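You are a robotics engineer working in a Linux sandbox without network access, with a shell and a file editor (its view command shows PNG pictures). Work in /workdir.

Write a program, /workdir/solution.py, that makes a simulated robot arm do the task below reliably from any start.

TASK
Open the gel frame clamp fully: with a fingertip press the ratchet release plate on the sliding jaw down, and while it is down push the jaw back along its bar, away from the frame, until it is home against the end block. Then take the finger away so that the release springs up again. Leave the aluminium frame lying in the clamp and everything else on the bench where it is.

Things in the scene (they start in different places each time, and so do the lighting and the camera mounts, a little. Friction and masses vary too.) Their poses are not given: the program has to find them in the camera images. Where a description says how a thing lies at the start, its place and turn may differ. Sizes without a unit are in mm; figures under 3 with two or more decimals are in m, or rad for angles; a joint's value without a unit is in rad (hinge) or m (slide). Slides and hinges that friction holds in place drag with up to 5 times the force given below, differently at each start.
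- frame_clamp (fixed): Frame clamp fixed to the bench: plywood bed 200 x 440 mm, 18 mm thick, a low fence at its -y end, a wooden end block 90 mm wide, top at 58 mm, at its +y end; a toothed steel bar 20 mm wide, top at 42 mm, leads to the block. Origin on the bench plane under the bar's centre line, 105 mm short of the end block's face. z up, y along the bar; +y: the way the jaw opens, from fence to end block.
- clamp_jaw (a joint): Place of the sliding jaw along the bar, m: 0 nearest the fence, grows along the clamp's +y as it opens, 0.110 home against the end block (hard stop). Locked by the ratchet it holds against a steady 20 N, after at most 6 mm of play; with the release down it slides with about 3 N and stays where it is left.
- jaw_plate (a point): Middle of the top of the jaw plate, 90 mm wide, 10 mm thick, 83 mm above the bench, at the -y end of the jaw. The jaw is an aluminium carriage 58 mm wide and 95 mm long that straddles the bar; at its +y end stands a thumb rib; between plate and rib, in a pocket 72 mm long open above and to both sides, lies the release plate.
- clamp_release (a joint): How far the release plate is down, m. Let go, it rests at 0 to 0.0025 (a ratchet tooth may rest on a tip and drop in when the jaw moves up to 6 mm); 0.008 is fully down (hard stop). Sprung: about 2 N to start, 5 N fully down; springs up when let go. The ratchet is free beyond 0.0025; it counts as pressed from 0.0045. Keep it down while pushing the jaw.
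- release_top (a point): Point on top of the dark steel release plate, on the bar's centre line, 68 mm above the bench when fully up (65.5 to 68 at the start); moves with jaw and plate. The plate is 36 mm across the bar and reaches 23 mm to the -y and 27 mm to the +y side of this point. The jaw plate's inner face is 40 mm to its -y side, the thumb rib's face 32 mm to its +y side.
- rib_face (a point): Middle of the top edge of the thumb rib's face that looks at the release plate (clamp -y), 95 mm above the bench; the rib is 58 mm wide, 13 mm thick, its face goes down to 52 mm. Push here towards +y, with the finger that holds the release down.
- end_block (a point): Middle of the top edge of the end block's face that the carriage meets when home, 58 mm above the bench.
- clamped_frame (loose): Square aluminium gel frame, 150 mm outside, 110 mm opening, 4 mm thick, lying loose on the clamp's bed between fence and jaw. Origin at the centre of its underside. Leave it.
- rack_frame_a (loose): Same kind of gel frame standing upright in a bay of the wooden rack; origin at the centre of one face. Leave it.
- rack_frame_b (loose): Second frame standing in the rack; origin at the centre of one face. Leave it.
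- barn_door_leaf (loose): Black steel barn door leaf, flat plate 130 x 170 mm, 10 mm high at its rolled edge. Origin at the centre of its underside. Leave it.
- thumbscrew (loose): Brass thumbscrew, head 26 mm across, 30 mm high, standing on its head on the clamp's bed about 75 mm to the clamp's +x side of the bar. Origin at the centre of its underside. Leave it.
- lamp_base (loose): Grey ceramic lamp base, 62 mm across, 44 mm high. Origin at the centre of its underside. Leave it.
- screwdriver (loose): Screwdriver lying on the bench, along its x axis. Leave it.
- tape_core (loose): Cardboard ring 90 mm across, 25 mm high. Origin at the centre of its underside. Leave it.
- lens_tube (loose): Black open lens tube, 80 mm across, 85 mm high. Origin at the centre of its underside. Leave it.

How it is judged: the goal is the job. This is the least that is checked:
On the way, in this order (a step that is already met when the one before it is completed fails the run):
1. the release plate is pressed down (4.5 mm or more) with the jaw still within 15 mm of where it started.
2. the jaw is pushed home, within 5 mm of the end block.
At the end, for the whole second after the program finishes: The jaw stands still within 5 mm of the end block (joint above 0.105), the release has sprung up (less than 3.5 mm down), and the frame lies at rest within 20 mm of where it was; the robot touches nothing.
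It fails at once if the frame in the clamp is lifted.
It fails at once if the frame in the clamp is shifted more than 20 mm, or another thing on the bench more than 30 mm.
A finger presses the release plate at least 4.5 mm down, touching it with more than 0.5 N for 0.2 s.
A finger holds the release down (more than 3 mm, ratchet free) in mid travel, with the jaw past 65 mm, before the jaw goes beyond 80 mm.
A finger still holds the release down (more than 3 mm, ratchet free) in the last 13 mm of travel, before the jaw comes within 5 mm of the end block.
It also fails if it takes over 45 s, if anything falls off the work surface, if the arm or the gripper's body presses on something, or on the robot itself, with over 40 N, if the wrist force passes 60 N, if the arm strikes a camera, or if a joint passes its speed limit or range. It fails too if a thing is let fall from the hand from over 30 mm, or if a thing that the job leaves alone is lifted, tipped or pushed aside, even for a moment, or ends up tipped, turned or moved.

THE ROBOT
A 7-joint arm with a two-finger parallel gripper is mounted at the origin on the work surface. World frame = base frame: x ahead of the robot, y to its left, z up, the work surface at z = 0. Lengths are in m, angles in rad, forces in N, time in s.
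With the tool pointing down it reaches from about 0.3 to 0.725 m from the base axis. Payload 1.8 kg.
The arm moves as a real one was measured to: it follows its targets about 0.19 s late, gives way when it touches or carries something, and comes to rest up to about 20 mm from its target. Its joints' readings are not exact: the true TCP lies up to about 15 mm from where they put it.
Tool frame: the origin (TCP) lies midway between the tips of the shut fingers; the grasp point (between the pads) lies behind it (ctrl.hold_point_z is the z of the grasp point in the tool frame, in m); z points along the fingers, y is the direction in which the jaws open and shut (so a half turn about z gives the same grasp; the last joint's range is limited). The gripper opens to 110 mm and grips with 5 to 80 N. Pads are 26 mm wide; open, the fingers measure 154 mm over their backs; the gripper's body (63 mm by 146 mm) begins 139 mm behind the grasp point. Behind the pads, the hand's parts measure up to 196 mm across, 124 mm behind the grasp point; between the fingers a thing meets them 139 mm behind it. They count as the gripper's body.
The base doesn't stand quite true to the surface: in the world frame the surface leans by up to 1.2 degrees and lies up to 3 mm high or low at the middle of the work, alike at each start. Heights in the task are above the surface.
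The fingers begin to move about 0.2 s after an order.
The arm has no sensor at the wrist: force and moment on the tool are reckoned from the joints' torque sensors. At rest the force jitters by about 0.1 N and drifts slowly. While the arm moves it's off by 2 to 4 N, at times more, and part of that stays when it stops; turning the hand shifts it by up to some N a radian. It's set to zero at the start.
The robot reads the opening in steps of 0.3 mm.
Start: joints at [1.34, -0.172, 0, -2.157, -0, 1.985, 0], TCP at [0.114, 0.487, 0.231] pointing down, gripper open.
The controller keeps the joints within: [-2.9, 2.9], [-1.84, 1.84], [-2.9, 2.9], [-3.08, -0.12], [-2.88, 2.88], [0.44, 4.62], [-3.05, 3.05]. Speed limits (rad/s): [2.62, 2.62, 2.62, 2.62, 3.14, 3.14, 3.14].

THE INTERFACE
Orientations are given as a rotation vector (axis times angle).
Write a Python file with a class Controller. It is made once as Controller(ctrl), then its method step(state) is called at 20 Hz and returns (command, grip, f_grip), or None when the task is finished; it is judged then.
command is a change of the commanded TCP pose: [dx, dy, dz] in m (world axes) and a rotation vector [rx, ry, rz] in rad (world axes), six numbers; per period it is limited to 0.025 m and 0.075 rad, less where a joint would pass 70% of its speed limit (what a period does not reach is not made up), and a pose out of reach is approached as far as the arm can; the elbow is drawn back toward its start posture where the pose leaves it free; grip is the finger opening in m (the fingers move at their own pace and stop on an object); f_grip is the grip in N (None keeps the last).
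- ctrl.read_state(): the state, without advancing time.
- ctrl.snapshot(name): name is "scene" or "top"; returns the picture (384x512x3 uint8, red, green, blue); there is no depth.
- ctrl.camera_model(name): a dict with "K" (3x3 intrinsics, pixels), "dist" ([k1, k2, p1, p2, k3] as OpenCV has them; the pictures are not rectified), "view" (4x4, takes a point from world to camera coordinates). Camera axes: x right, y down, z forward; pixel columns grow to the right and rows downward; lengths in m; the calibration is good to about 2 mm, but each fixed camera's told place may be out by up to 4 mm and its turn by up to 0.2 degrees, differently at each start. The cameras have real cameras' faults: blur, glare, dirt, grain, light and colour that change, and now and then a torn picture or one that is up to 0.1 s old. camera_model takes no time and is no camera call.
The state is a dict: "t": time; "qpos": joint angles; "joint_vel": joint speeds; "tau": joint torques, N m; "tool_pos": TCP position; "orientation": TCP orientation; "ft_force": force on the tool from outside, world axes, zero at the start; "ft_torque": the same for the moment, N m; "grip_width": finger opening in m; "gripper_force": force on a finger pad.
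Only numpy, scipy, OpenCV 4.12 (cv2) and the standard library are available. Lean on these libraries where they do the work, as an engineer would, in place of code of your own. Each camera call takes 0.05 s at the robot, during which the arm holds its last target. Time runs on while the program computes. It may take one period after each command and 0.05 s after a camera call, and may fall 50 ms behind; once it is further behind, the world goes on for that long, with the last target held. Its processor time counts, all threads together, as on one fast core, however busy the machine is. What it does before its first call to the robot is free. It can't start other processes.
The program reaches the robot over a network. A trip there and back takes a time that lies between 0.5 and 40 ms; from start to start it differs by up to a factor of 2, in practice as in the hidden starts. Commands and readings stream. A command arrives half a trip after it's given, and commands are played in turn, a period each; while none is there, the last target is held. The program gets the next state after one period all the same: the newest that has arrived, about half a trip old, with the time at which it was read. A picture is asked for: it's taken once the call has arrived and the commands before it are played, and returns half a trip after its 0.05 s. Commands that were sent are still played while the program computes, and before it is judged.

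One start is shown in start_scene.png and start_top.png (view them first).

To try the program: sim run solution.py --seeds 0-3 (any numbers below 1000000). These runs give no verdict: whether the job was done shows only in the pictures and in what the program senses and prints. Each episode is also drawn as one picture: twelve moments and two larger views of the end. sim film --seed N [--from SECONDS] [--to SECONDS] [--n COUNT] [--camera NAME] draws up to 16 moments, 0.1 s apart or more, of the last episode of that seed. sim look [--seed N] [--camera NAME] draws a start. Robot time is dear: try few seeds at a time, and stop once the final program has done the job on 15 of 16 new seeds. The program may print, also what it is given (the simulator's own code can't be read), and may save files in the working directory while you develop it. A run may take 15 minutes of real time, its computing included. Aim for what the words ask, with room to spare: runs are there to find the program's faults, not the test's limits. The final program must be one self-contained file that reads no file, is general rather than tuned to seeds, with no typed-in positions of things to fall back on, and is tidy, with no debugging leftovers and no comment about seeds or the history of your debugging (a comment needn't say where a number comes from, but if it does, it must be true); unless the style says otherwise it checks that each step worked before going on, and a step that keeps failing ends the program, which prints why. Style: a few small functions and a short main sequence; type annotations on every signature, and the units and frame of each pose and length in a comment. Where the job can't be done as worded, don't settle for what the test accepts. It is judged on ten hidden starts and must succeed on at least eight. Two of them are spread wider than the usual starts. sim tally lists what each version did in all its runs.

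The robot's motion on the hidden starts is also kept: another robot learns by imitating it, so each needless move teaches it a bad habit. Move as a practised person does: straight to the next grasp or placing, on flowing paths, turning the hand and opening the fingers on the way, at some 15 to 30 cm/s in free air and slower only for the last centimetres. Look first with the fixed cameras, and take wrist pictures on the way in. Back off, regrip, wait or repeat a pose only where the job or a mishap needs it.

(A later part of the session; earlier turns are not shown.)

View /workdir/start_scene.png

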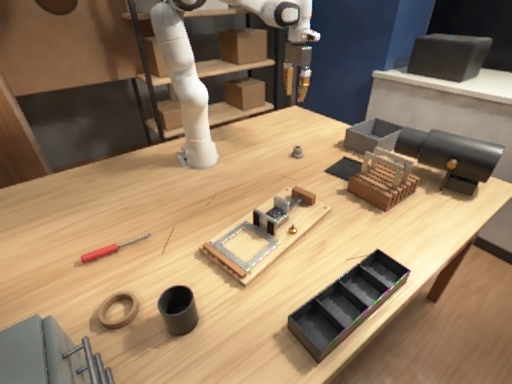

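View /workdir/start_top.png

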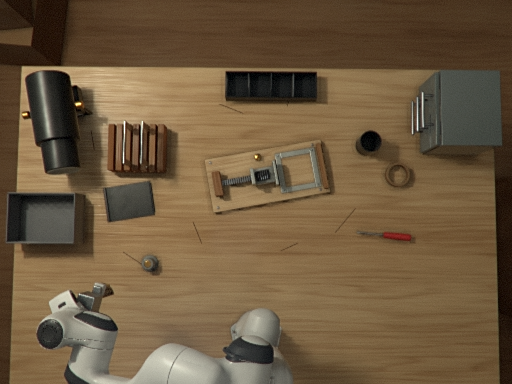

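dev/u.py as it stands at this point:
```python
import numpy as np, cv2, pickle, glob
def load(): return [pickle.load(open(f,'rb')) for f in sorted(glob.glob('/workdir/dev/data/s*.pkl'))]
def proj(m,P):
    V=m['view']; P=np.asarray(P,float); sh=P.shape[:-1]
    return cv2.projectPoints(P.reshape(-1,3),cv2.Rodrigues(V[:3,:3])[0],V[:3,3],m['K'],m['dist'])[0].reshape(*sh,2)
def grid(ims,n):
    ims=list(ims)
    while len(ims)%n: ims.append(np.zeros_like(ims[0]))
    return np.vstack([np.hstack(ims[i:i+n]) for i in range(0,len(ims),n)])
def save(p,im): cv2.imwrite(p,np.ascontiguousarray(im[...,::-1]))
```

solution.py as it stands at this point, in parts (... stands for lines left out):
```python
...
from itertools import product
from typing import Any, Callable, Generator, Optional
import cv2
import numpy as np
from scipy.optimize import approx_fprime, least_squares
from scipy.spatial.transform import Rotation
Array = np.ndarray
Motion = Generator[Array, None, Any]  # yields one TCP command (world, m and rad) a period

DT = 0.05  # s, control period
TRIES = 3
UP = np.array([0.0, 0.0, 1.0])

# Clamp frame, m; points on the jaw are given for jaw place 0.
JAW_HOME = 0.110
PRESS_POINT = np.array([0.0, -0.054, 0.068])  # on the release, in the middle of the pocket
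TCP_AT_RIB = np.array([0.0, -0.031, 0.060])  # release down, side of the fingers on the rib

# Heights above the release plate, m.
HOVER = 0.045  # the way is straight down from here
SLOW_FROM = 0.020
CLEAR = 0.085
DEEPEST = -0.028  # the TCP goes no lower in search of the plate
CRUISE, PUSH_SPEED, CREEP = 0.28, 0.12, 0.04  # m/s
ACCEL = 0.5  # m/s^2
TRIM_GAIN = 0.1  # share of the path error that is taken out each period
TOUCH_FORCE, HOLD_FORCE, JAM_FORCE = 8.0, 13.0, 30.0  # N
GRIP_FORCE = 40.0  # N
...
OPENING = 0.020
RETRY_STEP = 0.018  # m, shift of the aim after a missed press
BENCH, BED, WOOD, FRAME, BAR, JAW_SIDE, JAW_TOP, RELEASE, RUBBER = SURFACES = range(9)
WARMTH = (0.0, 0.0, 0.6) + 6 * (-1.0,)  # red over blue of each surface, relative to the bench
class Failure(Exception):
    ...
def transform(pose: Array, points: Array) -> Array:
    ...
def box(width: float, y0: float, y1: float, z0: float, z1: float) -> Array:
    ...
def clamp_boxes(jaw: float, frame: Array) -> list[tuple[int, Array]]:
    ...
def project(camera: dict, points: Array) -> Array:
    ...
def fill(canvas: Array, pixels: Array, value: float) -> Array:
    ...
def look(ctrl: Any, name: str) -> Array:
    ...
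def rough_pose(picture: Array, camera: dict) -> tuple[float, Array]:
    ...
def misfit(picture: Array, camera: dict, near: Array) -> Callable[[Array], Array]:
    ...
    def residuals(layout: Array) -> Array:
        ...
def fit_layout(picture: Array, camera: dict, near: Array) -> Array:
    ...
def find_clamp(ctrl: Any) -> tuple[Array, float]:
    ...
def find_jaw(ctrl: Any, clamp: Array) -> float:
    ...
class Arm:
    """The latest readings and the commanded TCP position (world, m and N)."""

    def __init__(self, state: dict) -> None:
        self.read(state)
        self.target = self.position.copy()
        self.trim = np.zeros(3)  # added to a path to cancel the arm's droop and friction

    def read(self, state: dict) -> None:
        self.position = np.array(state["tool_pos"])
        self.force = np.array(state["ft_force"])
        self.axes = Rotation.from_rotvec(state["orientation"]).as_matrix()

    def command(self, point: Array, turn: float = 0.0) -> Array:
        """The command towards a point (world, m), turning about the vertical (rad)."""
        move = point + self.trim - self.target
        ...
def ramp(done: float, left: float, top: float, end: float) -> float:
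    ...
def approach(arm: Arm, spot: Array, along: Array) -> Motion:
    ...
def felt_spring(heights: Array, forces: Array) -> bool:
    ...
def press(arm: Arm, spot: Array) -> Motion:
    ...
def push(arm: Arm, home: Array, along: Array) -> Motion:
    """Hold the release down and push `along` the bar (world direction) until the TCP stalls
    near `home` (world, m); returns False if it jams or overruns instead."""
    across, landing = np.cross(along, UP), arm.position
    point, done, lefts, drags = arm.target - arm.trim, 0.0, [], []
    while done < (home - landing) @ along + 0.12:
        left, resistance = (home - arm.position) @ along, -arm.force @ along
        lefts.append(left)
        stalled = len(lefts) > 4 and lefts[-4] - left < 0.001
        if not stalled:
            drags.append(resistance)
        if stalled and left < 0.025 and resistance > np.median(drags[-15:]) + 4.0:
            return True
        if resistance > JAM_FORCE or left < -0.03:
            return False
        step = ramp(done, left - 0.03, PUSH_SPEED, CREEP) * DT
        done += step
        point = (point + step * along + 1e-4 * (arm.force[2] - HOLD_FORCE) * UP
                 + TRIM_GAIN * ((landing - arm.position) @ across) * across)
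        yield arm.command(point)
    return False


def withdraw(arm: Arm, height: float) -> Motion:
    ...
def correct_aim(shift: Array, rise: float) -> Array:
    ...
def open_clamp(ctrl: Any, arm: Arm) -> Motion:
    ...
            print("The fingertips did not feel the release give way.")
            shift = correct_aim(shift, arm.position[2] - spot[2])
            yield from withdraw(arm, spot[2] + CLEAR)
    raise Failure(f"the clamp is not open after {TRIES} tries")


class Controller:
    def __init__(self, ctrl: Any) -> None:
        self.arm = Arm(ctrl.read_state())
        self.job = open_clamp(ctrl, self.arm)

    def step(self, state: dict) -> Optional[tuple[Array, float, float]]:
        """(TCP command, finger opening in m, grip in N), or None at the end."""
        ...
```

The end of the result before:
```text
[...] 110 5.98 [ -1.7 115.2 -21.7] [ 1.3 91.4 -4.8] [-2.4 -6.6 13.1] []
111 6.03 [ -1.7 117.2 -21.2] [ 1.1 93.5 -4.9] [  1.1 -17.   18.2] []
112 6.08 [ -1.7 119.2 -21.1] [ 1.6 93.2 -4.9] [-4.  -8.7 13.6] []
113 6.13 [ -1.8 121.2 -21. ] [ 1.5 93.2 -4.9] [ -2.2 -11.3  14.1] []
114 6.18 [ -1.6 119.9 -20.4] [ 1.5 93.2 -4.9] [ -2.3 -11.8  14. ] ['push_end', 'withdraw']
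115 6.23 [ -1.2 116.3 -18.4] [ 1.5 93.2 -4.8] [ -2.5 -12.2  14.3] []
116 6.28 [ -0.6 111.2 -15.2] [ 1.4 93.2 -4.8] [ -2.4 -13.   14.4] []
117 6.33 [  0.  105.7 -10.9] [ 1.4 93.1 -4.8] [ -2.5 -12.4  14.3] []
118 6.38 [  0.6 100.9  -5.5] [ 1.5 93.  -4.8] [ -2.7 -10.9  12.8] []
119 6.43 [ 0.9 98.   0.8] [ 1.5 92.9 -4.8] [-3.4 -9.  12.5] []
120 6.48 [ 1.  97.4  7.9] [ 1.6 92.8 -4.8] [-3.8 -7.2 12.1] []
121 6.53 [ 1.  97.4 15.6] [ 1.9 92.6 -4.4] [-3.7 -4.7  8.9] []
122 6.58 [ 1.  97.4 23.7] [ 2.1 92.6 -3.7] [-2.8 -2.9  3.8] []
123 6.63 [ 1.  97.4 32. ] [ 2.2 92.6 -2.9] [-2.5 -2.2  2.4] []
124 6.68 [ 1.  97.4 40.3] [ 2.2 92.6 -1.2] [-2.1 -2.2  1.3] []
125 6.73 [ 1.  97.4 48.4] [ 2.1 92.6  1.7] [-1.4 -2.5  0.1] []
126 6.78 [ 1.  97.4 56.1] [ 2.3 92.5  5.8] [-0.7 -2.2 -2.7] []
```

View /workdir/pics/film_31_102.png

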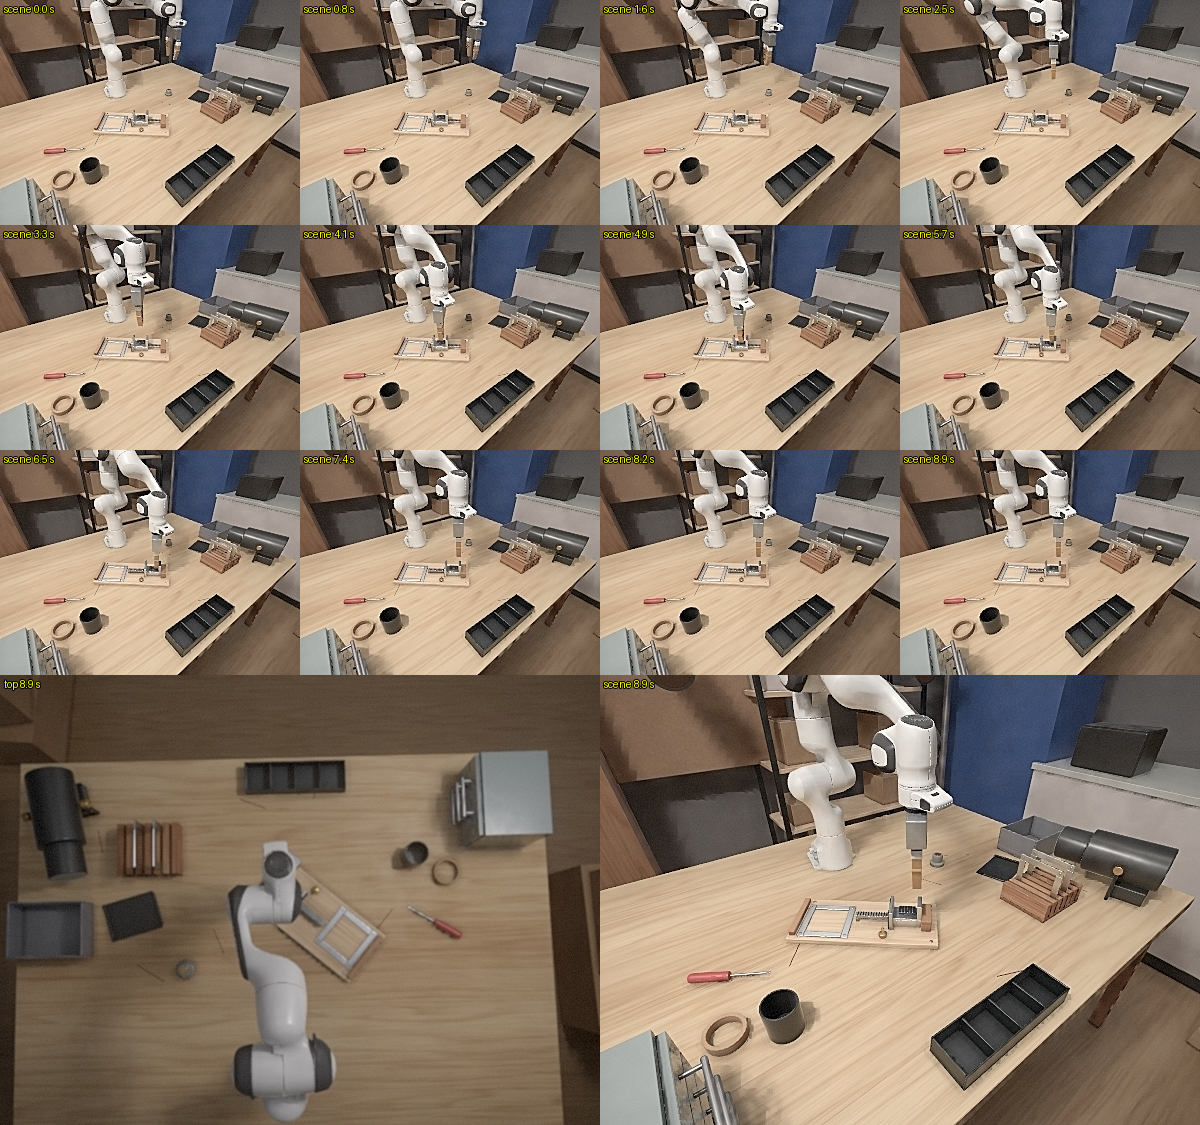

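```bash
cd /workdir; python3 - <<'E'
s=open('solution.py').read()
def rep(a,b):
    global s
    assert s.count(a)==1,a
    s=s.replace(a,b)
rep("PRESS_POINT = np.array([0.0, -0.054, 0.068])  # on the release, in the middle of the pocket","PRESS_POINT = np.array([0.0, -0.058, 0.068])  # on the release, well clear of the tall rib")
rep("left - 0.03, PUSH_SPEED","left - 0.035, PUSH_SPEED")
rep("    def __init__(self, ctrl: Any) -> None:",'    """Runs the job one control period at a time."""\n\n    def __init__(self, ctrl: Any) -> None:')
rep('''    def read(self, state: dict) -> None:
''','''    def read(self, state: dict) -> None:
        """Take in the TCP's position (m), force (N) and axes, all in the world frame."""
''')
open('solution.py','w').write(s)
E
cat solution.py; sim run solution.py --seeds 2000-2007
```

```text
"""Open the gel frame clamp: press the ratchet release with the fingertips,
push the jaw home by its thumb rib, and lift the hand away.

Units are m, rad, N and s unless stated. "World" is the robot's base frame. "Clamp" is
the clamp's frame: y along the bar towards the end block, z up from the bench.
"""
from itertools import product
from typing import Any, Callable, Generator, Optional

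import cv2
import numpy as np
from scipy.optimize import approx_fprime, least_squares
from scipy.spatial.transform import Rotation

Array = np.ndarray
Motion = Generator[Array, None, Any]  # yields one TCP command (world, m and rad) a period

DT = 0.05  # s, control period
TRIES = 3
UP = np.array([0.0, 0.0, 1.0])

# Clamp frame, m; points on the jaw are given for jaw place 0.
JAW_HOME = 0.110
PRESS_POINT = np.array([0.0, -0.058, 0.068])  # on the release, well clear of the tall rib
TCP_AT_RIB = np.array([0.0, -0.031, 0.060])  # release down, side of the fingers on the rib

# Heights above the release plate, m.
HOVER = 0.045  # the way is straight down from here
SLOW_FROM = 0.020
CLEAR = 0.085
DEEPEST = -0.028  # the TCP goes no lower in search of the plate

CRUISE, PUSH_SPEED, CREEP = 0.28, 0.12, 0.04  # m/s
ACCEL = 0.5  # m/s^2
TRIM_GAIN = 0.1  # share of the path error that is taken out each period
TOUCH_FORCE, HOLD_FORCE, JAM_FORCE = 8.0, 13.0, 30.0  # N
GRIP_FORCE = 40.0  # N

# The fingertips are pointed. Held this far apart (m) across the 36 mm release plate, at
# least one lands on it while arm and camera together err by less than 28 mm.
OPENING = 0.020
RETRY_STEP = 0.018  # m, shift of the aim after a missed press

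BENCH, BED, WOOD, FRAME, BAR, JAW_SIDE, JAW_TOP, RELEASE, RUBBER = SURFACES = range(9)
WARMTH = (0.0, 0.0, 0.6) + 6 * (-1.0,)  # red over blue of each surface, relative to the bench


class Failure(Exception):
    """A step of the job did not work."""


# ---------------------------------------------------------------- seeing

def transform(pose: Array, points: Array) -> Array:
    """Points (m) of a frame with pose [x m, y m, yaw rad], in that frame's parent."""
    return points @ Rotation.from_rotvec(pose[2] * UP).as_matrix().T + [pose[0], pose[1], 0.0]


def box(width: float, y0: float, y1: float, z0: float, z1: float) -> Array:
    """Corners (m) of a box centred on x = 0; the arguments are in mm."""
    return np.array(list(product((-width / 2, width / 2), (y0, y1), (z0, z1)))) / 1000


def clamp_boxes(jaw: float, frame: Array) -> list[tuple[int, Array]]:
    """(surface, corners in the clamp frame, m) in drawing order, for a jaw place (m) and
    the loose frame's offset [x m, y m, yaw rad] from its seat at the fence."""
    slide, seat = np.array([0.0, jaw, 0.0]), frame + [0.0, -0.184, 0.0]
    return [(BED, box(200, -286, 154, 0, 18)),
            (FRAME, transform(seat, box(150, -75, 75, 18, 22))),
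            (BED, transform(seat, box(110, -55, 55, 22, 22))),
            (WOOD, box(170, -283, -262, 18, 32)),
            (WOOD, box(90, 105, 135, 18, 58)),
            (BAR, box(20, -95, 105, 18, 42)),
            (JAW_SIDE, box(58, -100, -5, 20, 52) + slide),
            (JAW_TOP, box(58, -90, -18, 52, 52) + slide),
            (JAW_SIDE, box(58, -18, -5, 52, 95) + slide),
            (JAW_TOP, box(58, -18, -5, 95, 95) + slide),
            (RELEASE, box(36, -73, -23, 55, 67) + slide),
            (JAW_SIDE, box(90, -100, -90, 22, 83) + slide),
            (RUBBER, box(27, -103, -100, 22, 79) + slide + [0.030, 0.0, 0.0]),
            (RUBBER, box(27, -103, -100, 22, 79) + slide - [0.030, 0.0, 0.0]),
            (JAW_TOP, box(90, -100, -90, 83, 83) + slide)]


def project(camera: dict, points: Array) -> Array:
    """Pixels (column, row) of world points (m)."""
    view = camera["view"]
    pixels, _ = cv2.projectPoints(points.reshape(-1, 3), cv2.Rodrigues(view[:3, :3])[0],
                                  view[:3, 3], camera["K"], camera["dist"])
    return pixels.reshape(*points.shape[:-1], 2)


def fill(canvas: Array, pixels: Array, value: float) -> Array:
    """Paint the convex hull of the pixels (column, row)."""
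    return cv2.fillConvexPoly(canvas, cv2.convexHull(np.int32(pixels * 16)), value, shift=4)


def look(ctrl: Any, name: str) -> Array:
    """Log red/blue, red/green and brightness; the median of three drops torn pictures."""
    log = np.log(np.median([ctrl.snapshot(name) for _ in range(3)], axis=0) + 10.0)
    colours = np.dstack([log[..., 0] - log[..., 2], log[..., 0] - log[..., 1], 0.3 * log.mean(2)])
    return cv2.GaussianBlur(colours.astype(np.float32), (0, 0), 0.6)


def rough_pose(picture: Array, camera: dict) -> tuple[float, Array]:
    """Best template match on a map of the bench: score, clamp pose (world; m, m, rad)."""
    cell = 0.006  # m
    xs, ys = np.arange(0.1, 1.0, cell), np.arange(-0.6, 0.6, cell)  # world, m
    grid = np.stack(np.broadcast_arrays(xs, ys[:, None], 0.04), axis=-1)
    bench = cv2.remap(picture[..., 0], np.float32(project(camera, grid)), None,
                      cv2.INTER_LINEAR, borderMode=cv2.BORDER_REPLICATE)
    bench = np.clip(bench - cv2.GaussianBlur(bench, (0, 0), 8), -0.3, 0.3)
    boxes, matches = clamp_boxes(0.03, np.zeros(3)), []
    for yaw in np.radians(np.arange(-180, 180, 4)):
        cells = transform(yaw * UP, np.array([b for _, b in boxes]))[..., :2] / cell
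        low = np.floor(cells.min((0, 1)))
        template = np.zeros(np.int32(cells.max((0, 1)) - low + 2)[::-1], np.float32)
        for (surface, _), corners in zip(boxes, cells):
            fill(template, corners - low, WARMTH[surface])
        template = cv2.GaussianBlur(template, (0, 0), 1) - cv2.GaussianBlur(template, (0, 0), 8)
        _, score, _, at = cv2.minMaxLoc(cv2.matchTemplate(bench, template, cv2.TM_CCOEFF_NORMED))
        matches.append((score, np.r_[[xs[0], ys[0]] + (at - low) * cell, yaw]))
    return max(matches, key=lambda match: match[0])


def misfit(picture: Array, camera: dict, near: Array) -> Callable[[Array], Array]:
    """Pixel residuals around the clamp pose `near` (world; m, m, rad), as a function of a
    layout: [clamp pose (world; m, m, rad), jaw place (m), frame offset (clamp; m, m, rad)].
    The colour of each surface and a smooth shading are fitted to the picture."""
    outline = project(camera, transform(near, box(230, -305, 170, 0, 60)))
    low = np.maximum(np.int32(outline.min(0)), 0)
    high = np.int32(outline.max(0)) + 1
    patch = picture[low[1]:high[1], low[0]:high[0]]
    rows, columns = patch.shape[:2]
    inside = fill(np.zeros((rows, columns), np.uint8), outline - low, 1) > 0
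    v, u = np.mgrid[-1:1:rows * 1j, -1:1:columns * 1j][:, inside]
    seen, fine = patch[inside], 4

    def residuals(layout: Array) -> Array:
        labels = np.full((rows * fine, columns * fine), BENCH, np.uint8)
        for surface, corners in clamp_boxes(layout[3], layout[4:]):
            pixels = project(camera, transform(layout, corners)) - low
            fill(labels, (pixels + 0.5) * fine - 0.5, surface)
        masks = [cv2.resize(cv2.inRange(labels, s, s), (columns, rows), interpolation=cv2.INTER_AREA)
                 for s in SURFACES]
        cover = [cv2.GaussianBlur(m / np.float32(255), (0, 0), 0.9)[inside] for m in masks]
        basis = np.column_stack(cover + [u, v, u * u, u * v, v * v])
        colours = np.linalg.lstsq(basis.T @ basis, basis.T @ seen, rcond=None)[0]
        return (seen - basis @ colours).ravel()

    return residuals


def fit_layout(picture: Array, camera: dict, near: Array) -> Array:
    """The layout (see `misfit`) that explains the picture, from a rough clamp pose."""
    residuals = misfit(picture, camera, near)
    guesses = [np.r_[near, jaw, 0.0, 0.0, 0.0] for jaw in np.linspace(0.0, JAW_HOME, 12)]
    guess = min(guesses, key=lambda layout: np.linalg.norm(residuals(layout)))
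    steps = np.array([0.001, 0.001, 0.005, 0.001, 0.001, 0.001, 0.01])  # m and rad, as a layout
    return least_squares(residuals, guess, lambda x: approx_fprime(x - steps / 2, residuals, steps),
                         x_scale=steps, max_nfev=8).x


def find_clamp(ctrl: Any) -> tuple[Array, float]:
    """Clamp pose (world; m, m, rad) and jaw place (m), from the top camera."""
    camera = ctrl.camera_model("top")
    for _ in range(TRIES):
        picture = look(ctrl, "top")
        score, near = rough_pose(picture, camera)
        if score > 0.5:
            layout = fit_layout(picture, camera, near)
            if np.linalg.norm(layout[:2] - near[:2]) < 0.03:
                return layout[:3], layout[3]
    raise Failure("the clamp was not found in the top picture")


def find_jaw(ctrl: Any, clamp: Array) -> float:
    """Jaw place (m) at a clamp pose (world; m, m, rad); the scene camera sees under the arm."""
    return fit_layout(look(ctrl, "scene"), ctrl.camera_model("scene"), clamp)[3]


# ---------------------------------------------------------------- moving

class Arm:
    """The latest readings and the commanded TCP position (world, m and N)."""

    def __init__(self, state: dict) -> None:
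        self.read(state)
        self.target = self.position.copy()
        self.trim = np.zeros(3)  # added to a path to cancel the arm's droop and friction

    def read(self, state: dict) -> None:
        """Take in the TCP's position (m), force (N) and axes, all in the world frame."""
        self.position = np.array(state["tool_pos"])
        self.force = np.array(state["ft_force"])
        self.axes = Rotation.from_rotvec(state["orientation"]).as_matrix()

    def command(self, point: Array, turn: float = 0.0) -> Array:
        """The command towards a point (world, m), turning about the vertical (rad)."""
        move = point + self.trim - self.target
        move *= 0.024 / max(np.linalg.norm(move), 0.024)
        self.target += move
        return np.r_[move, turn * UP]


def ramp(done: float, left: float, top: float, end: float) -> float:
    """Speed (m/s) with `done` m behind and `left` m ahead: from rest by `top` to `end`."""
    return min(top, np.sqrt(2 * ACCEL * done) + ACCEL * DT, np.sqrt(end**2 + ACCEL * max(left, 0.0)))


def approach(arm: Arm, spot: Array, along: Array) -> Motion:
    """Swing in one curve to just above `spot` (world, m), arriving straight down at creep
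    speed, with the flat side of the fingers turned to face `along` (world direction)."""
    start, hover = arm.target - arm.trim, spot + HOVER * UP
    above = np.r_[spot[:2], start[2]]
    u = np.linspace(0.0, 1.0, 600)[:, None]
    curve = (1 - u)**3 * start + 3 * u * (1 - u) * above + u**3 * hover
    path = np.vstack([curve, np.linspace(hover, spot + SLOW_FROM * UP, 30)])
    arc = np.r_[0.0, np.cumsum(np.linalg.norm(np.diff(path, axis=0), axis=1))]
    heading = np.arctan2(along[1], along[0]) - np.arctan2(arm.axes[1, 0], arm.axes[0, 0])
    turn = (heading + np.pi / 2) % np.pi - np.pi / 2
    done = turned = 0.0
    while done < arc[-1]:
        if np.linalg.norm(arm.force) > JAM_FORCE:
            raise Failure("the hand met something on its way to the clamp")
        done += ramp(done, arc[-1] - done, CRUISE, CREEP) * DT
        nearest = path[np.argmin(np.linalg.norm(path - arm.position, axis=1))]
        if np.linalg.norm(nearest[:2] - spot[:2]) < 0.1:
            arm.trim[:2] += TRIM_GAIN * (nearest - arm.position)[:2]
        angle = turn * np.sin(np.pi / 2 * min(done / (0.8 * arc[-1]), 1.0))**2
        yield arm.command(np.array([np.interp(done, arc, axis) for axis in path.T]), angle - turned)
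        turned = angle


def felt_spring(heights: Array, forces: Array) -> bool:
    """Whether a descent (world z, m; upward force, N) gave way softly before it stopped."""
    rise = heights - heights[-1]
    sprung, free = forces[(rise > 0.001) & (rise < 0.005)], forces[(rise > 0.009) & (rise < 0.02)]
    return bool(len(sprung) and len(free) and np.median(sprung) - np.median(free) > 1.2)


def press(arm: Arm, spot: Array) -> Motion:
    """Creep down on `spot` (world, m) to a firm stop; returns whether it was the release."""
    heights, forces = [], []
    for height in np.arange(SLOW_FROM - CREEP * DT, 2 * DEEPEST, -CREEP * DT):
        if arm.position[2] < spot[2] + DEEPEST:
            break
        heights.append(arm.position[2])
        forces.append(arm.force[2])
        stopped = len(heights) > 2 and heights[-2] - heights[-1] < 0.0005
        if stopped and forces[-1] - min(forces) > TOUCH_FORCE:
            return felt_spring(np.array(heights), np.array(forces))
        arm.trim[:2] += TRIM_GAIN * (spot - arm.position)[:2]
        yield arm.command(spot + height * UP)
    return False


def push(arm: Arm, home: Array, along: Array) -> Motion:
    """Hold the release down and push `along` the bar (world direction) until the TCP stalls
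    near `home` (world, m); returns False if it jams or overruns instead."""
    across, landing = np.cross(along, UP), arm.position
    point, done, lefts, drags = arm.target - arm.trim, 0.0, [], []
    while done < (home - landing) @ along + 0.12:
        left, resistance = (home - arm.position) @ along, -arm.force @ along
        lefts.append(left)
        stalled = len(lefts) > 4 and lefts[-4] - left < 0.001
        if not stalled:
            drags.append(resistance)
        if stalled and left < 0.025 and resistance > np.median(drags[-15:]) + 4.0:
            return True
        if resistance > JAM_FORCE or left < -0.03:
            return False
        step = ramp(done, left - 0.035, PUSH_SPEED, CREEP) * DT
        done += step
        point = (point + step * along + 1e-4 * (arm.force[2] - HOLD_FORCE) * UP
                 + TRIM_GAIN * ((landing - arm.position) @ across) * across)
        yield arm.command(point)
    return False


def withdraw(arm: Arm, height: float) -> Motion:
    """Ease off the push and rise to `height` (world z, m) in one move. A little of the push
    is kept, so that the fingertips do not drag the jaw back as they leave."""
    arm.trim[:] = 0.0
    start = arm.target.copy()
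    end = np.r_[(0.85 * arm.position + 0.15 * start)[:2], height]
    for t in np.arange(1, 21) / 20:
        eased, risen = np.sin(np.pi / 2 * np.array([min(3 * t, 1.0), t]))**2
        yield arm.command(start + (end - start) * [eased, eased, risen])
    for _ in range(20):
        if arm.position[2] > height - 0.02:
            return
        yield arm.command(end)
    raise Failure("the fingers did not come free of the jaw")


def correct_aim(shift: Array, rise: float) -> Array:
    """The next shift of the aim (clamp frame, m), after a press with `shift` that missed and
    stopped `rise` m above the release plate. A second miss of a kind tries the other side."""
    across, along, _ = shift
    if rise < 0.008:  # beside the release
        across = -across or RETRY_STEP
    else:  # on the rib (27 mm above the release) or the jaw plate (15 mm)
        along = -along or (-RETRY_STEP if rise > 0.021 else RETRY_STEP)
    return np.array([across, along, 0.0])


def open_clamp(ctrl: Any, arm: Arm) -> Motion:
    """The main sequence."""
    clamp, jaw = find_clamp(ctrl)
    along = transform(clamp[2] * UP, np.array([0.0, 1.0, 0.0]))  # world direction of the bar
    shift = np.zeros(3)  # clamp frame, m
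    for _ in range(TRIES):
        spot = transform(clamp, PRESS_POINT + shift) + jaw * along  # world, m
        home = transform(clamp, TCP_AT_RIB + shift) + JAW_HOME * along  # world, m
        yield from approach(arm, spot, along)
        if (yield from press(arm, spot)):
            at_stop = yield from push(arm, home, along)
            jaw = JAW_HOME - max((home - arm.position) @ along, 0.0)  # by touch
            yield from withdraw(arm, spot[2] + CLEAR)
            gap = JAW_HOME - find_jaw(ctrl, clamp)  # m, by sight
            if gap < (0.012 if at_stop else 0.003):
                print("The jaw is home and the release is let go.")
                return
            print(f"The jaw is seen {1000 * gap:.0f} mm short of the end block.")
        else:
            print("The fingertips did not feel the release give way.")
            shift = correct_aim(shift, arm.position[2] - spot[2])
            yield from withdraw(arm, spot[2] + CLEAR)
    raise Failure(f"the clamp is not open after {TRIES} tries")


class Controller:
    """Runs the job one control period at a time."""

    def __init__(self, ctrl: Any) -> None:
        self.arm = Arm(ctrl.read_state())
        self.job = open_clamp(ctrl, self.arm)

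    def step(self, state: dict) -> Optional[tuple[Array, float, float]]:
        """(TCP command, finger opening in m, grip in N), or None at the end."""
        self.arm.read(state)
        try:
            return next(self.job), OPENING, GRIP_FORCE
        except StopIteration:
            return None
        except Failure as failure:
            print(f"Giving up: {failure}.")
            return None
seed 2000: ran (9.76 s, 0.5 s of it while the program computed)
  peaks (forces smoothed over 0.04 s; joint_speed as a share of its limit): {'wrist_N': 21.04, 'joint_speed': 0.26}
  printed:
    The jaw is home and the release is let go.
seed 2001: ran (9.75 s, 0.58 s of it while the program computed)
  peaks (forces smoothed over 0.04 s; joint_speed as a share of its limit): {'wrist_N': 18.12, 'joint_speed': 0.31}
  printed:
    The jaw is home and the release is let go.
seed 2002: ran (9.02 s, 0.42 s of it while the program computed)
  peaks (forces smoothed over 0.04 s; joint_speed as a share of its limit): {'wrist_N': 18.14, 'joint_speed': 0.22}
  printed:
    The jaw is home and the release is let go.
seed 2003: ran (8.59 s, 0.38 s of it while the program computed)
  peaks (forces smoothed over 0.04 s; joint_speed as a share of its limit): {'wrist_N': 20.66, 'joint_speed': 0.34}
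  printed:
    The jaw is home and the release is let go.
seed 2004: ran (8.88 s, 0.45 s of it while the program computed)
  peaks (forces smoothed over 0.04 s; joint_speed as a share of its limit): {'wrist_N': 17.86, 'joint_speed': 0.36}
  printed:
    The jaw is home and the release is let go.
seed 2005: ran (9.67 s, 0.46 s of it while the program computed)
  peaks (forces smoothed over 0.04 s; joint_speed as a share of its limit): {'wrist_N': 21.45, 'joint_speed': 0.28}
  printed:
    The jaw is home and the release is let go.
seed 2006: ran (9.92 s, 0.55 s of it while the program computed)
  peaks (forces smoothed over 0.04 s; joint_speed as a share of its limit): {'wrist_N': 19.81, 'joint_speed': 0.27}
  printed:
    The jaw is home and the release is let go.
seed 2007: ran (9.36 s, 0.53 s of it while the program computed)
  peaks (forces smoothed over 0.04 s; joint_speed as a share of its limit): {'wrist_N': 20.1, 'joint_speed': 0.3}
  printed:
    The jaw is home and the release is let go.
seed 2000 drawn, picture: /workdir/pics/film_39_2000.png
seed 2001 drawn, picture: /workdir/pics/film_39_2001.png
seed 2002 drawn, picture: /workdir/pics/film_39_2002.png
seed 2003 drawn, picture: /workdir/pics/film_39_2003.png
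seed 2004 drawn, picture: /workdir/pics/film_39_2004.png
seed 2005 drawn, picture: /workdir/pics/film_39_2005.png
seed 2006 drawn, picture: /workdir/pics/film_39_2006.png
seed 2007 drawn, picture: /workdir/pics/film_39_2007.png
8 run
```

```bash
cd /workdir; sim run solution.py --seeds 2008-2015 | grep -v drawn; sim tally; cd dev; python3 -c "
from u import *
fs=sorted(glob.glob('../pics/film_*_20??.png'),key=lambda f:f[-8:]); print(len(fs))
A=[cv2.imread(f) for f in fs]
cv2.imwrite('/tmp/a.png',grid([cv2.resize(a[825:1025,800:1060],None,fx=1.9,fy=1.9,interpolation=cv2.INTER_CUBIC) for a in A],4))
out=[]
for a in A:
    s=cv2.resize(a[:225,:300],(480,360)); e=cv2.resize(a[450:675,900:1200],(480,360)); out.append(np.clip(cv2.absdiff(s,e)*3.,0,255).astype(np.uint8))
cv2.imwrite('/tmp/b.png',grid(out,4))"
```

View /tmp/a.png

View /tmp/b.png

```text
seed 2008: ran (9.63 s, 0.47 s of it while the program computed)
  peaks (forces smoothed over 0.04 s; joint_speed as a share of its limit): {'wrist_N': 18.82, 'joint_speed': 0.25}
  printed:
    The jaw is home and the release is let go.
seed 2009: ran (8.97 s, 0.41 s of it while the program computed)
  peaks (forces smoothed over 0.04 s; joint_speed as a share of its limit): {'wrist_N': 22.8, 'joint_speed': 0.23}
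  printed:
    The jaw is home and the release is let go.
seed 2010: ran (9.57 s, 0.53 s of it while the program computed)
  peaks (forces smoothed over 0.04 s; joint_speed as a share of its limit): {'wrist_N': 19.99, 'joint_speed': 0.26}
  printed:
    The jaw is home and the release is let go.
seed 2011: ran (9.51 s, 0.51 s of it while the program computed)
  peaks (forces smoothed over 0.04 s; joint_speed as a share of its limit): {'wrist_N': 17.98, 'joint_speed': 0.28}
  printed:
    The jaw is home and the release is let go.
seed 2012: ran (9.58 s, 0.42 s of it while the program computed)
  peaks (forces smoothed over 0.04 s; joint_speed as a share of its limit): {'wrist_N': 23.0, 'joint_speed': 0.24}
  printed:
    The jaw is home and the release is let go.
seed 2013: ran (8.92 s, 0.42 s of it while the program computed)
  peaks (forces smoothed over 0.04 s; joint_speed as a share of its limit): {'wrist_N': 19.37, 'joint_speed': 0.33}
  printed:
    The jaw is home and the release is let go.
seed 2014: ran (9.42 s, 0.47 s of it while the program computed)
  peaks (forces smoothed over 0.04 s; joint_speed as a share of its limit): {'wrist_N': 19.99, 'joint_speed': 0.28}
  printed:
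    The jaw is home and the release is let go.
seed 2015: ran (9.24 s, 0.42 s of it while the program computed)
  peaks (forces smoothed over 0.04 s; joint_speed as a share of its limit): {'wrist_N': 19.6, 'joint_speed': 0.32}
  printed:
    The jaw is home and the release is let go.
8 run
version 1, dev/collect.py: 12 runs, on seeds 0-11; peak wrist force 0 N, highest fall 0 mm, largest shift of a thing to be left alone 0 mm
version 2, dev/probe.py: 2 runs, on seeds 2-3; peak wrist force 32 N, highest fall 0 mm, largest shift of a thing to be left alone 0 mm
version 3, dev/run.py: 4 runs, on seeds 4-7; peak wrist force 23 N, highest fall 0 mm, largest shift of a thing to be left alone 0 mm
version 4, dev/edge.py: 4 runs, on seeds 4-7; peak wrist force 19 N, highest fall 0 mm, largest shift of a thing to be left alone 0 mm
version 5, dev/inj_rib.py: 1 runs, on seeds 5; peak wrist force 22 N, highest fall 0 mm, largest shift of a thing to be left alone 0 mm
version 6, dev/inj_plate.py: 1 runs, on seeds 6; peak wrist force 17 N, highest fall 0 mm, largest shift of a thing to be left alone 0 mm
version 7, dev/inj_side.py: 1 runs, on seeds 7; peak wrist force 22 N, highest fall 0 mm, largest shift of a thing to be left alone 0 mm
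version 8, dev/inj_edge.py: 1 runs, on seeds 4; peak wrist force 20 N, highest fall 0 mm, largest shift of a thing to be left alone 0 mm
version 9, dev/inj_short.py: 1 runs, on seeds 10; peak wrist force 20 N, highest fall 0 mm, largest shift of a thing to be left alone 0 mm
version 10, dev/run.py: 4 runs, on seeds 100-103; peak wrist force 20 N, highest fall 0 mm, largest shift of a thing to be left alone 0 mm
version 11, solution.py as it stands: 16 runs, on seeds 2000-2015; peak wrist force 23 N, highest fall 0 mm, largest shift of a thing to be left alone 0 mm
16
```

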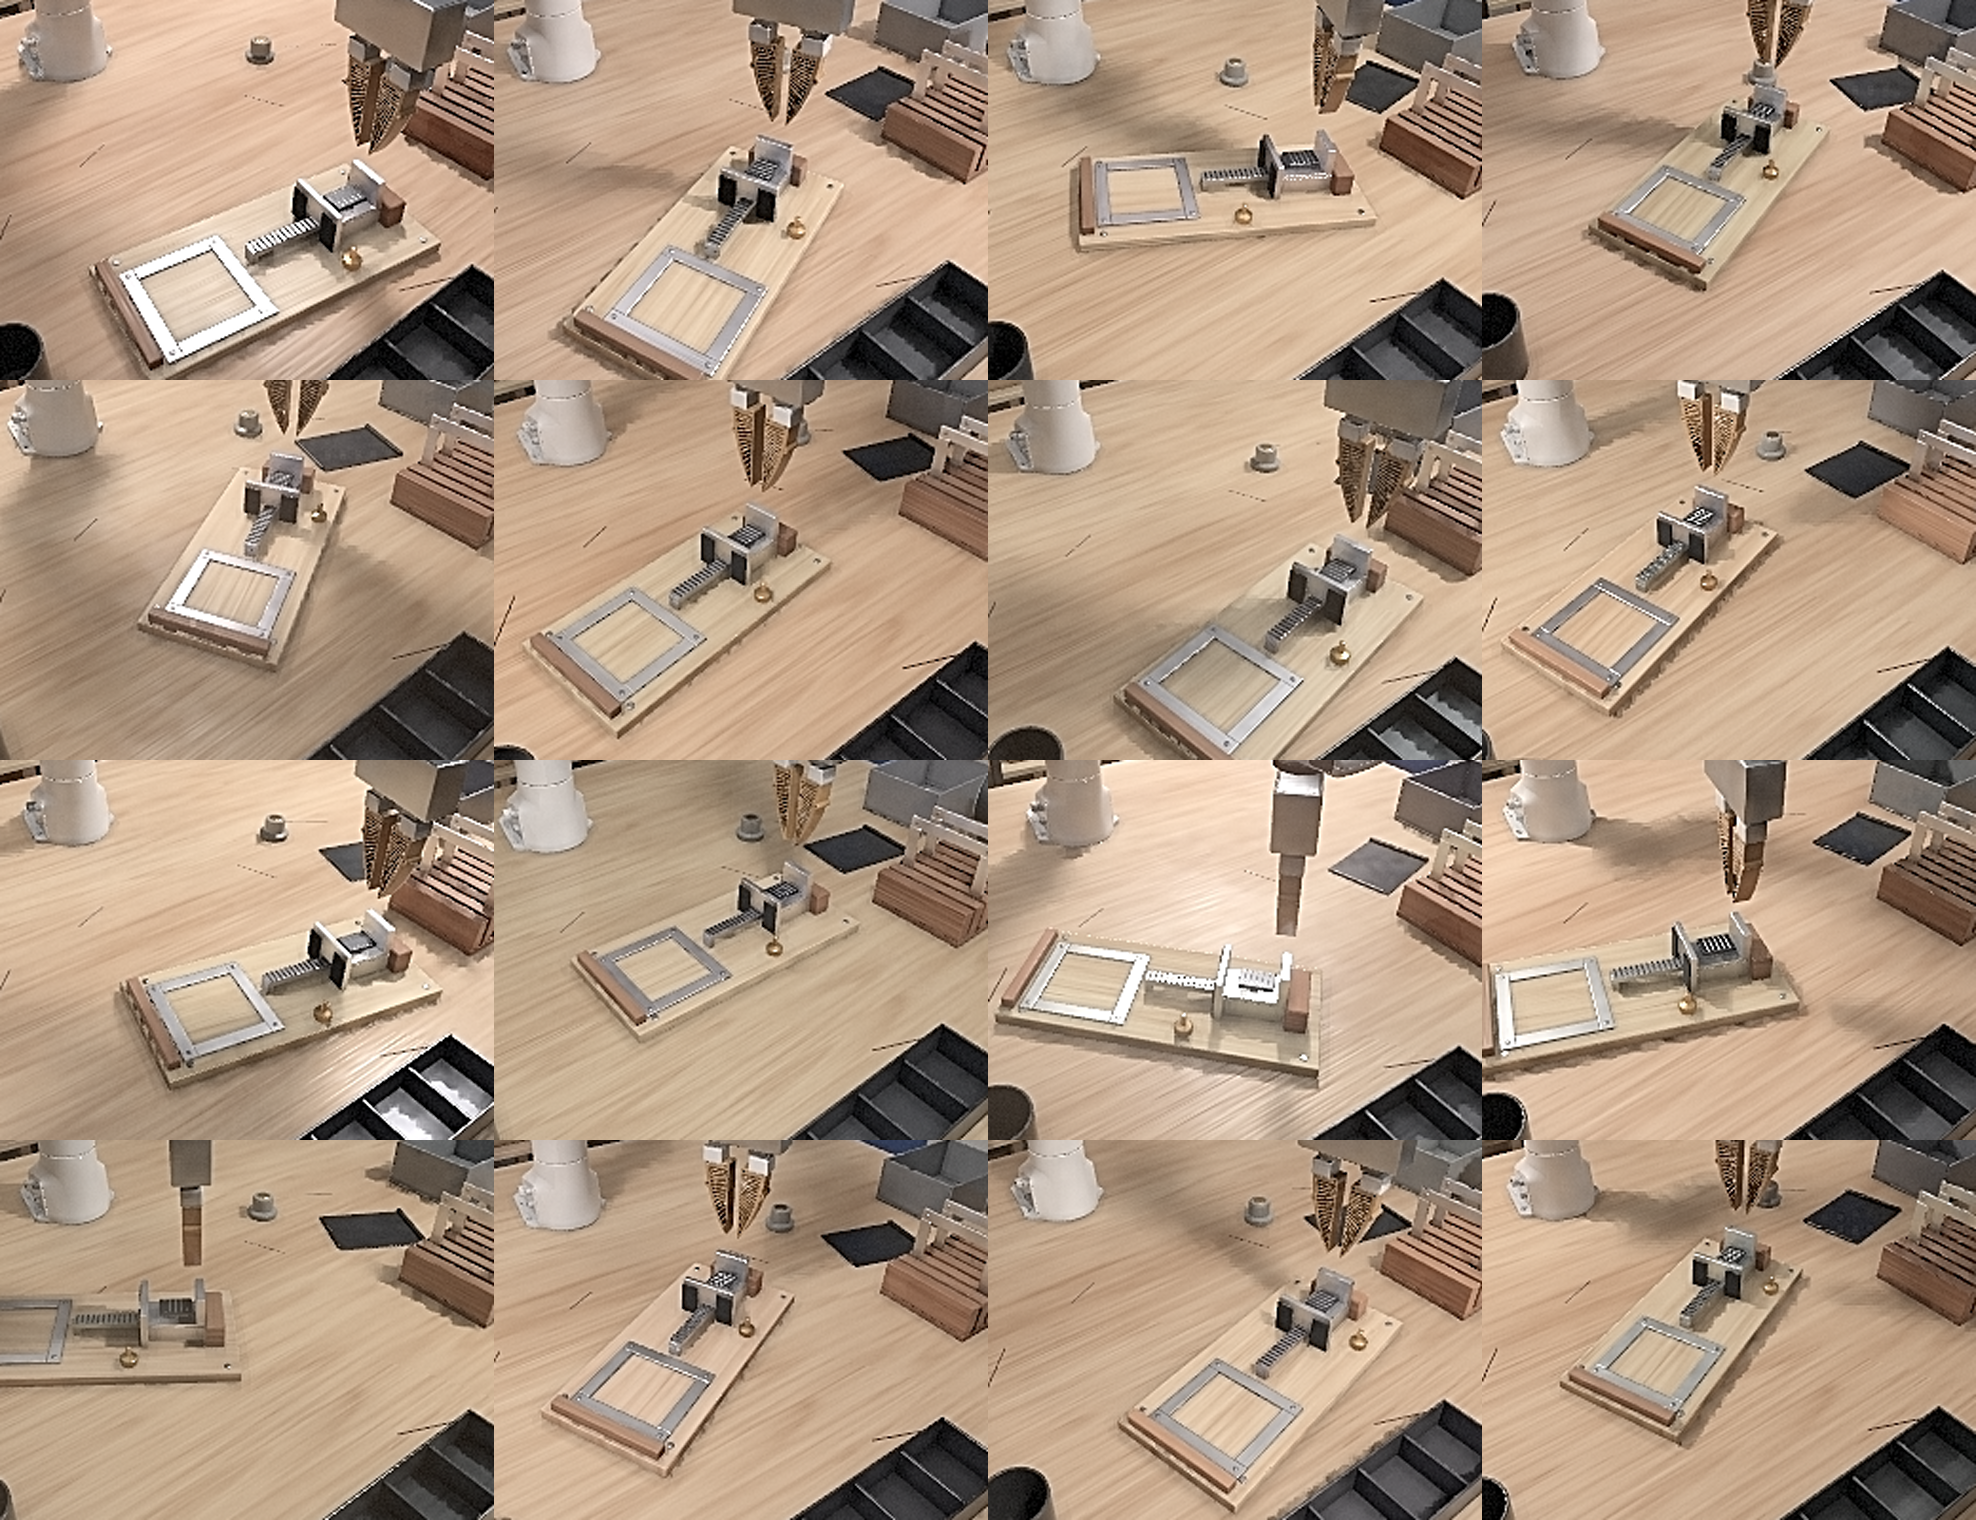

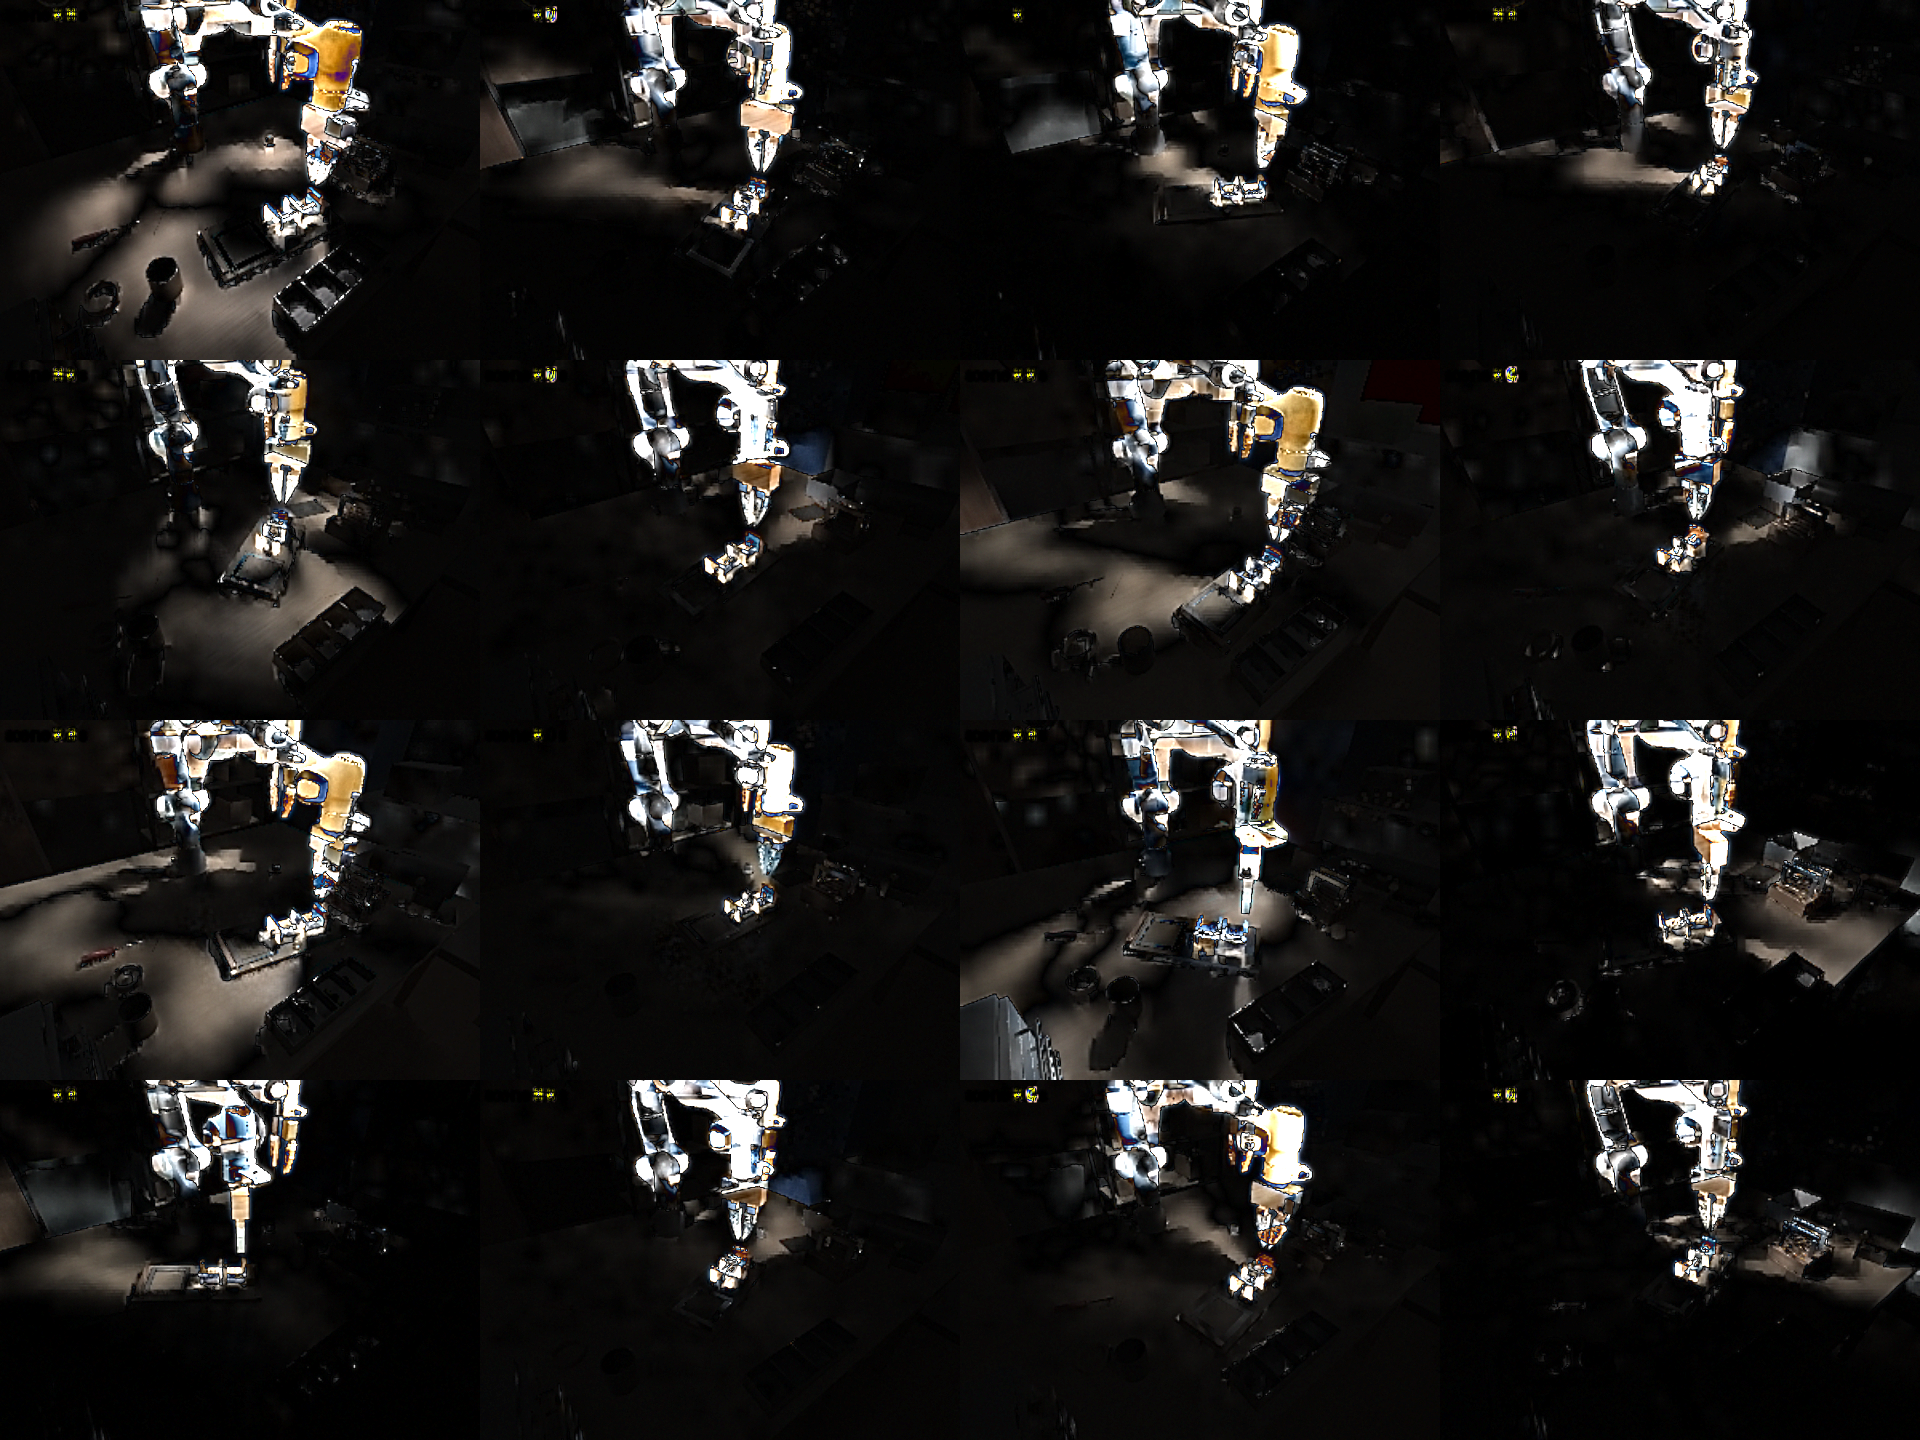

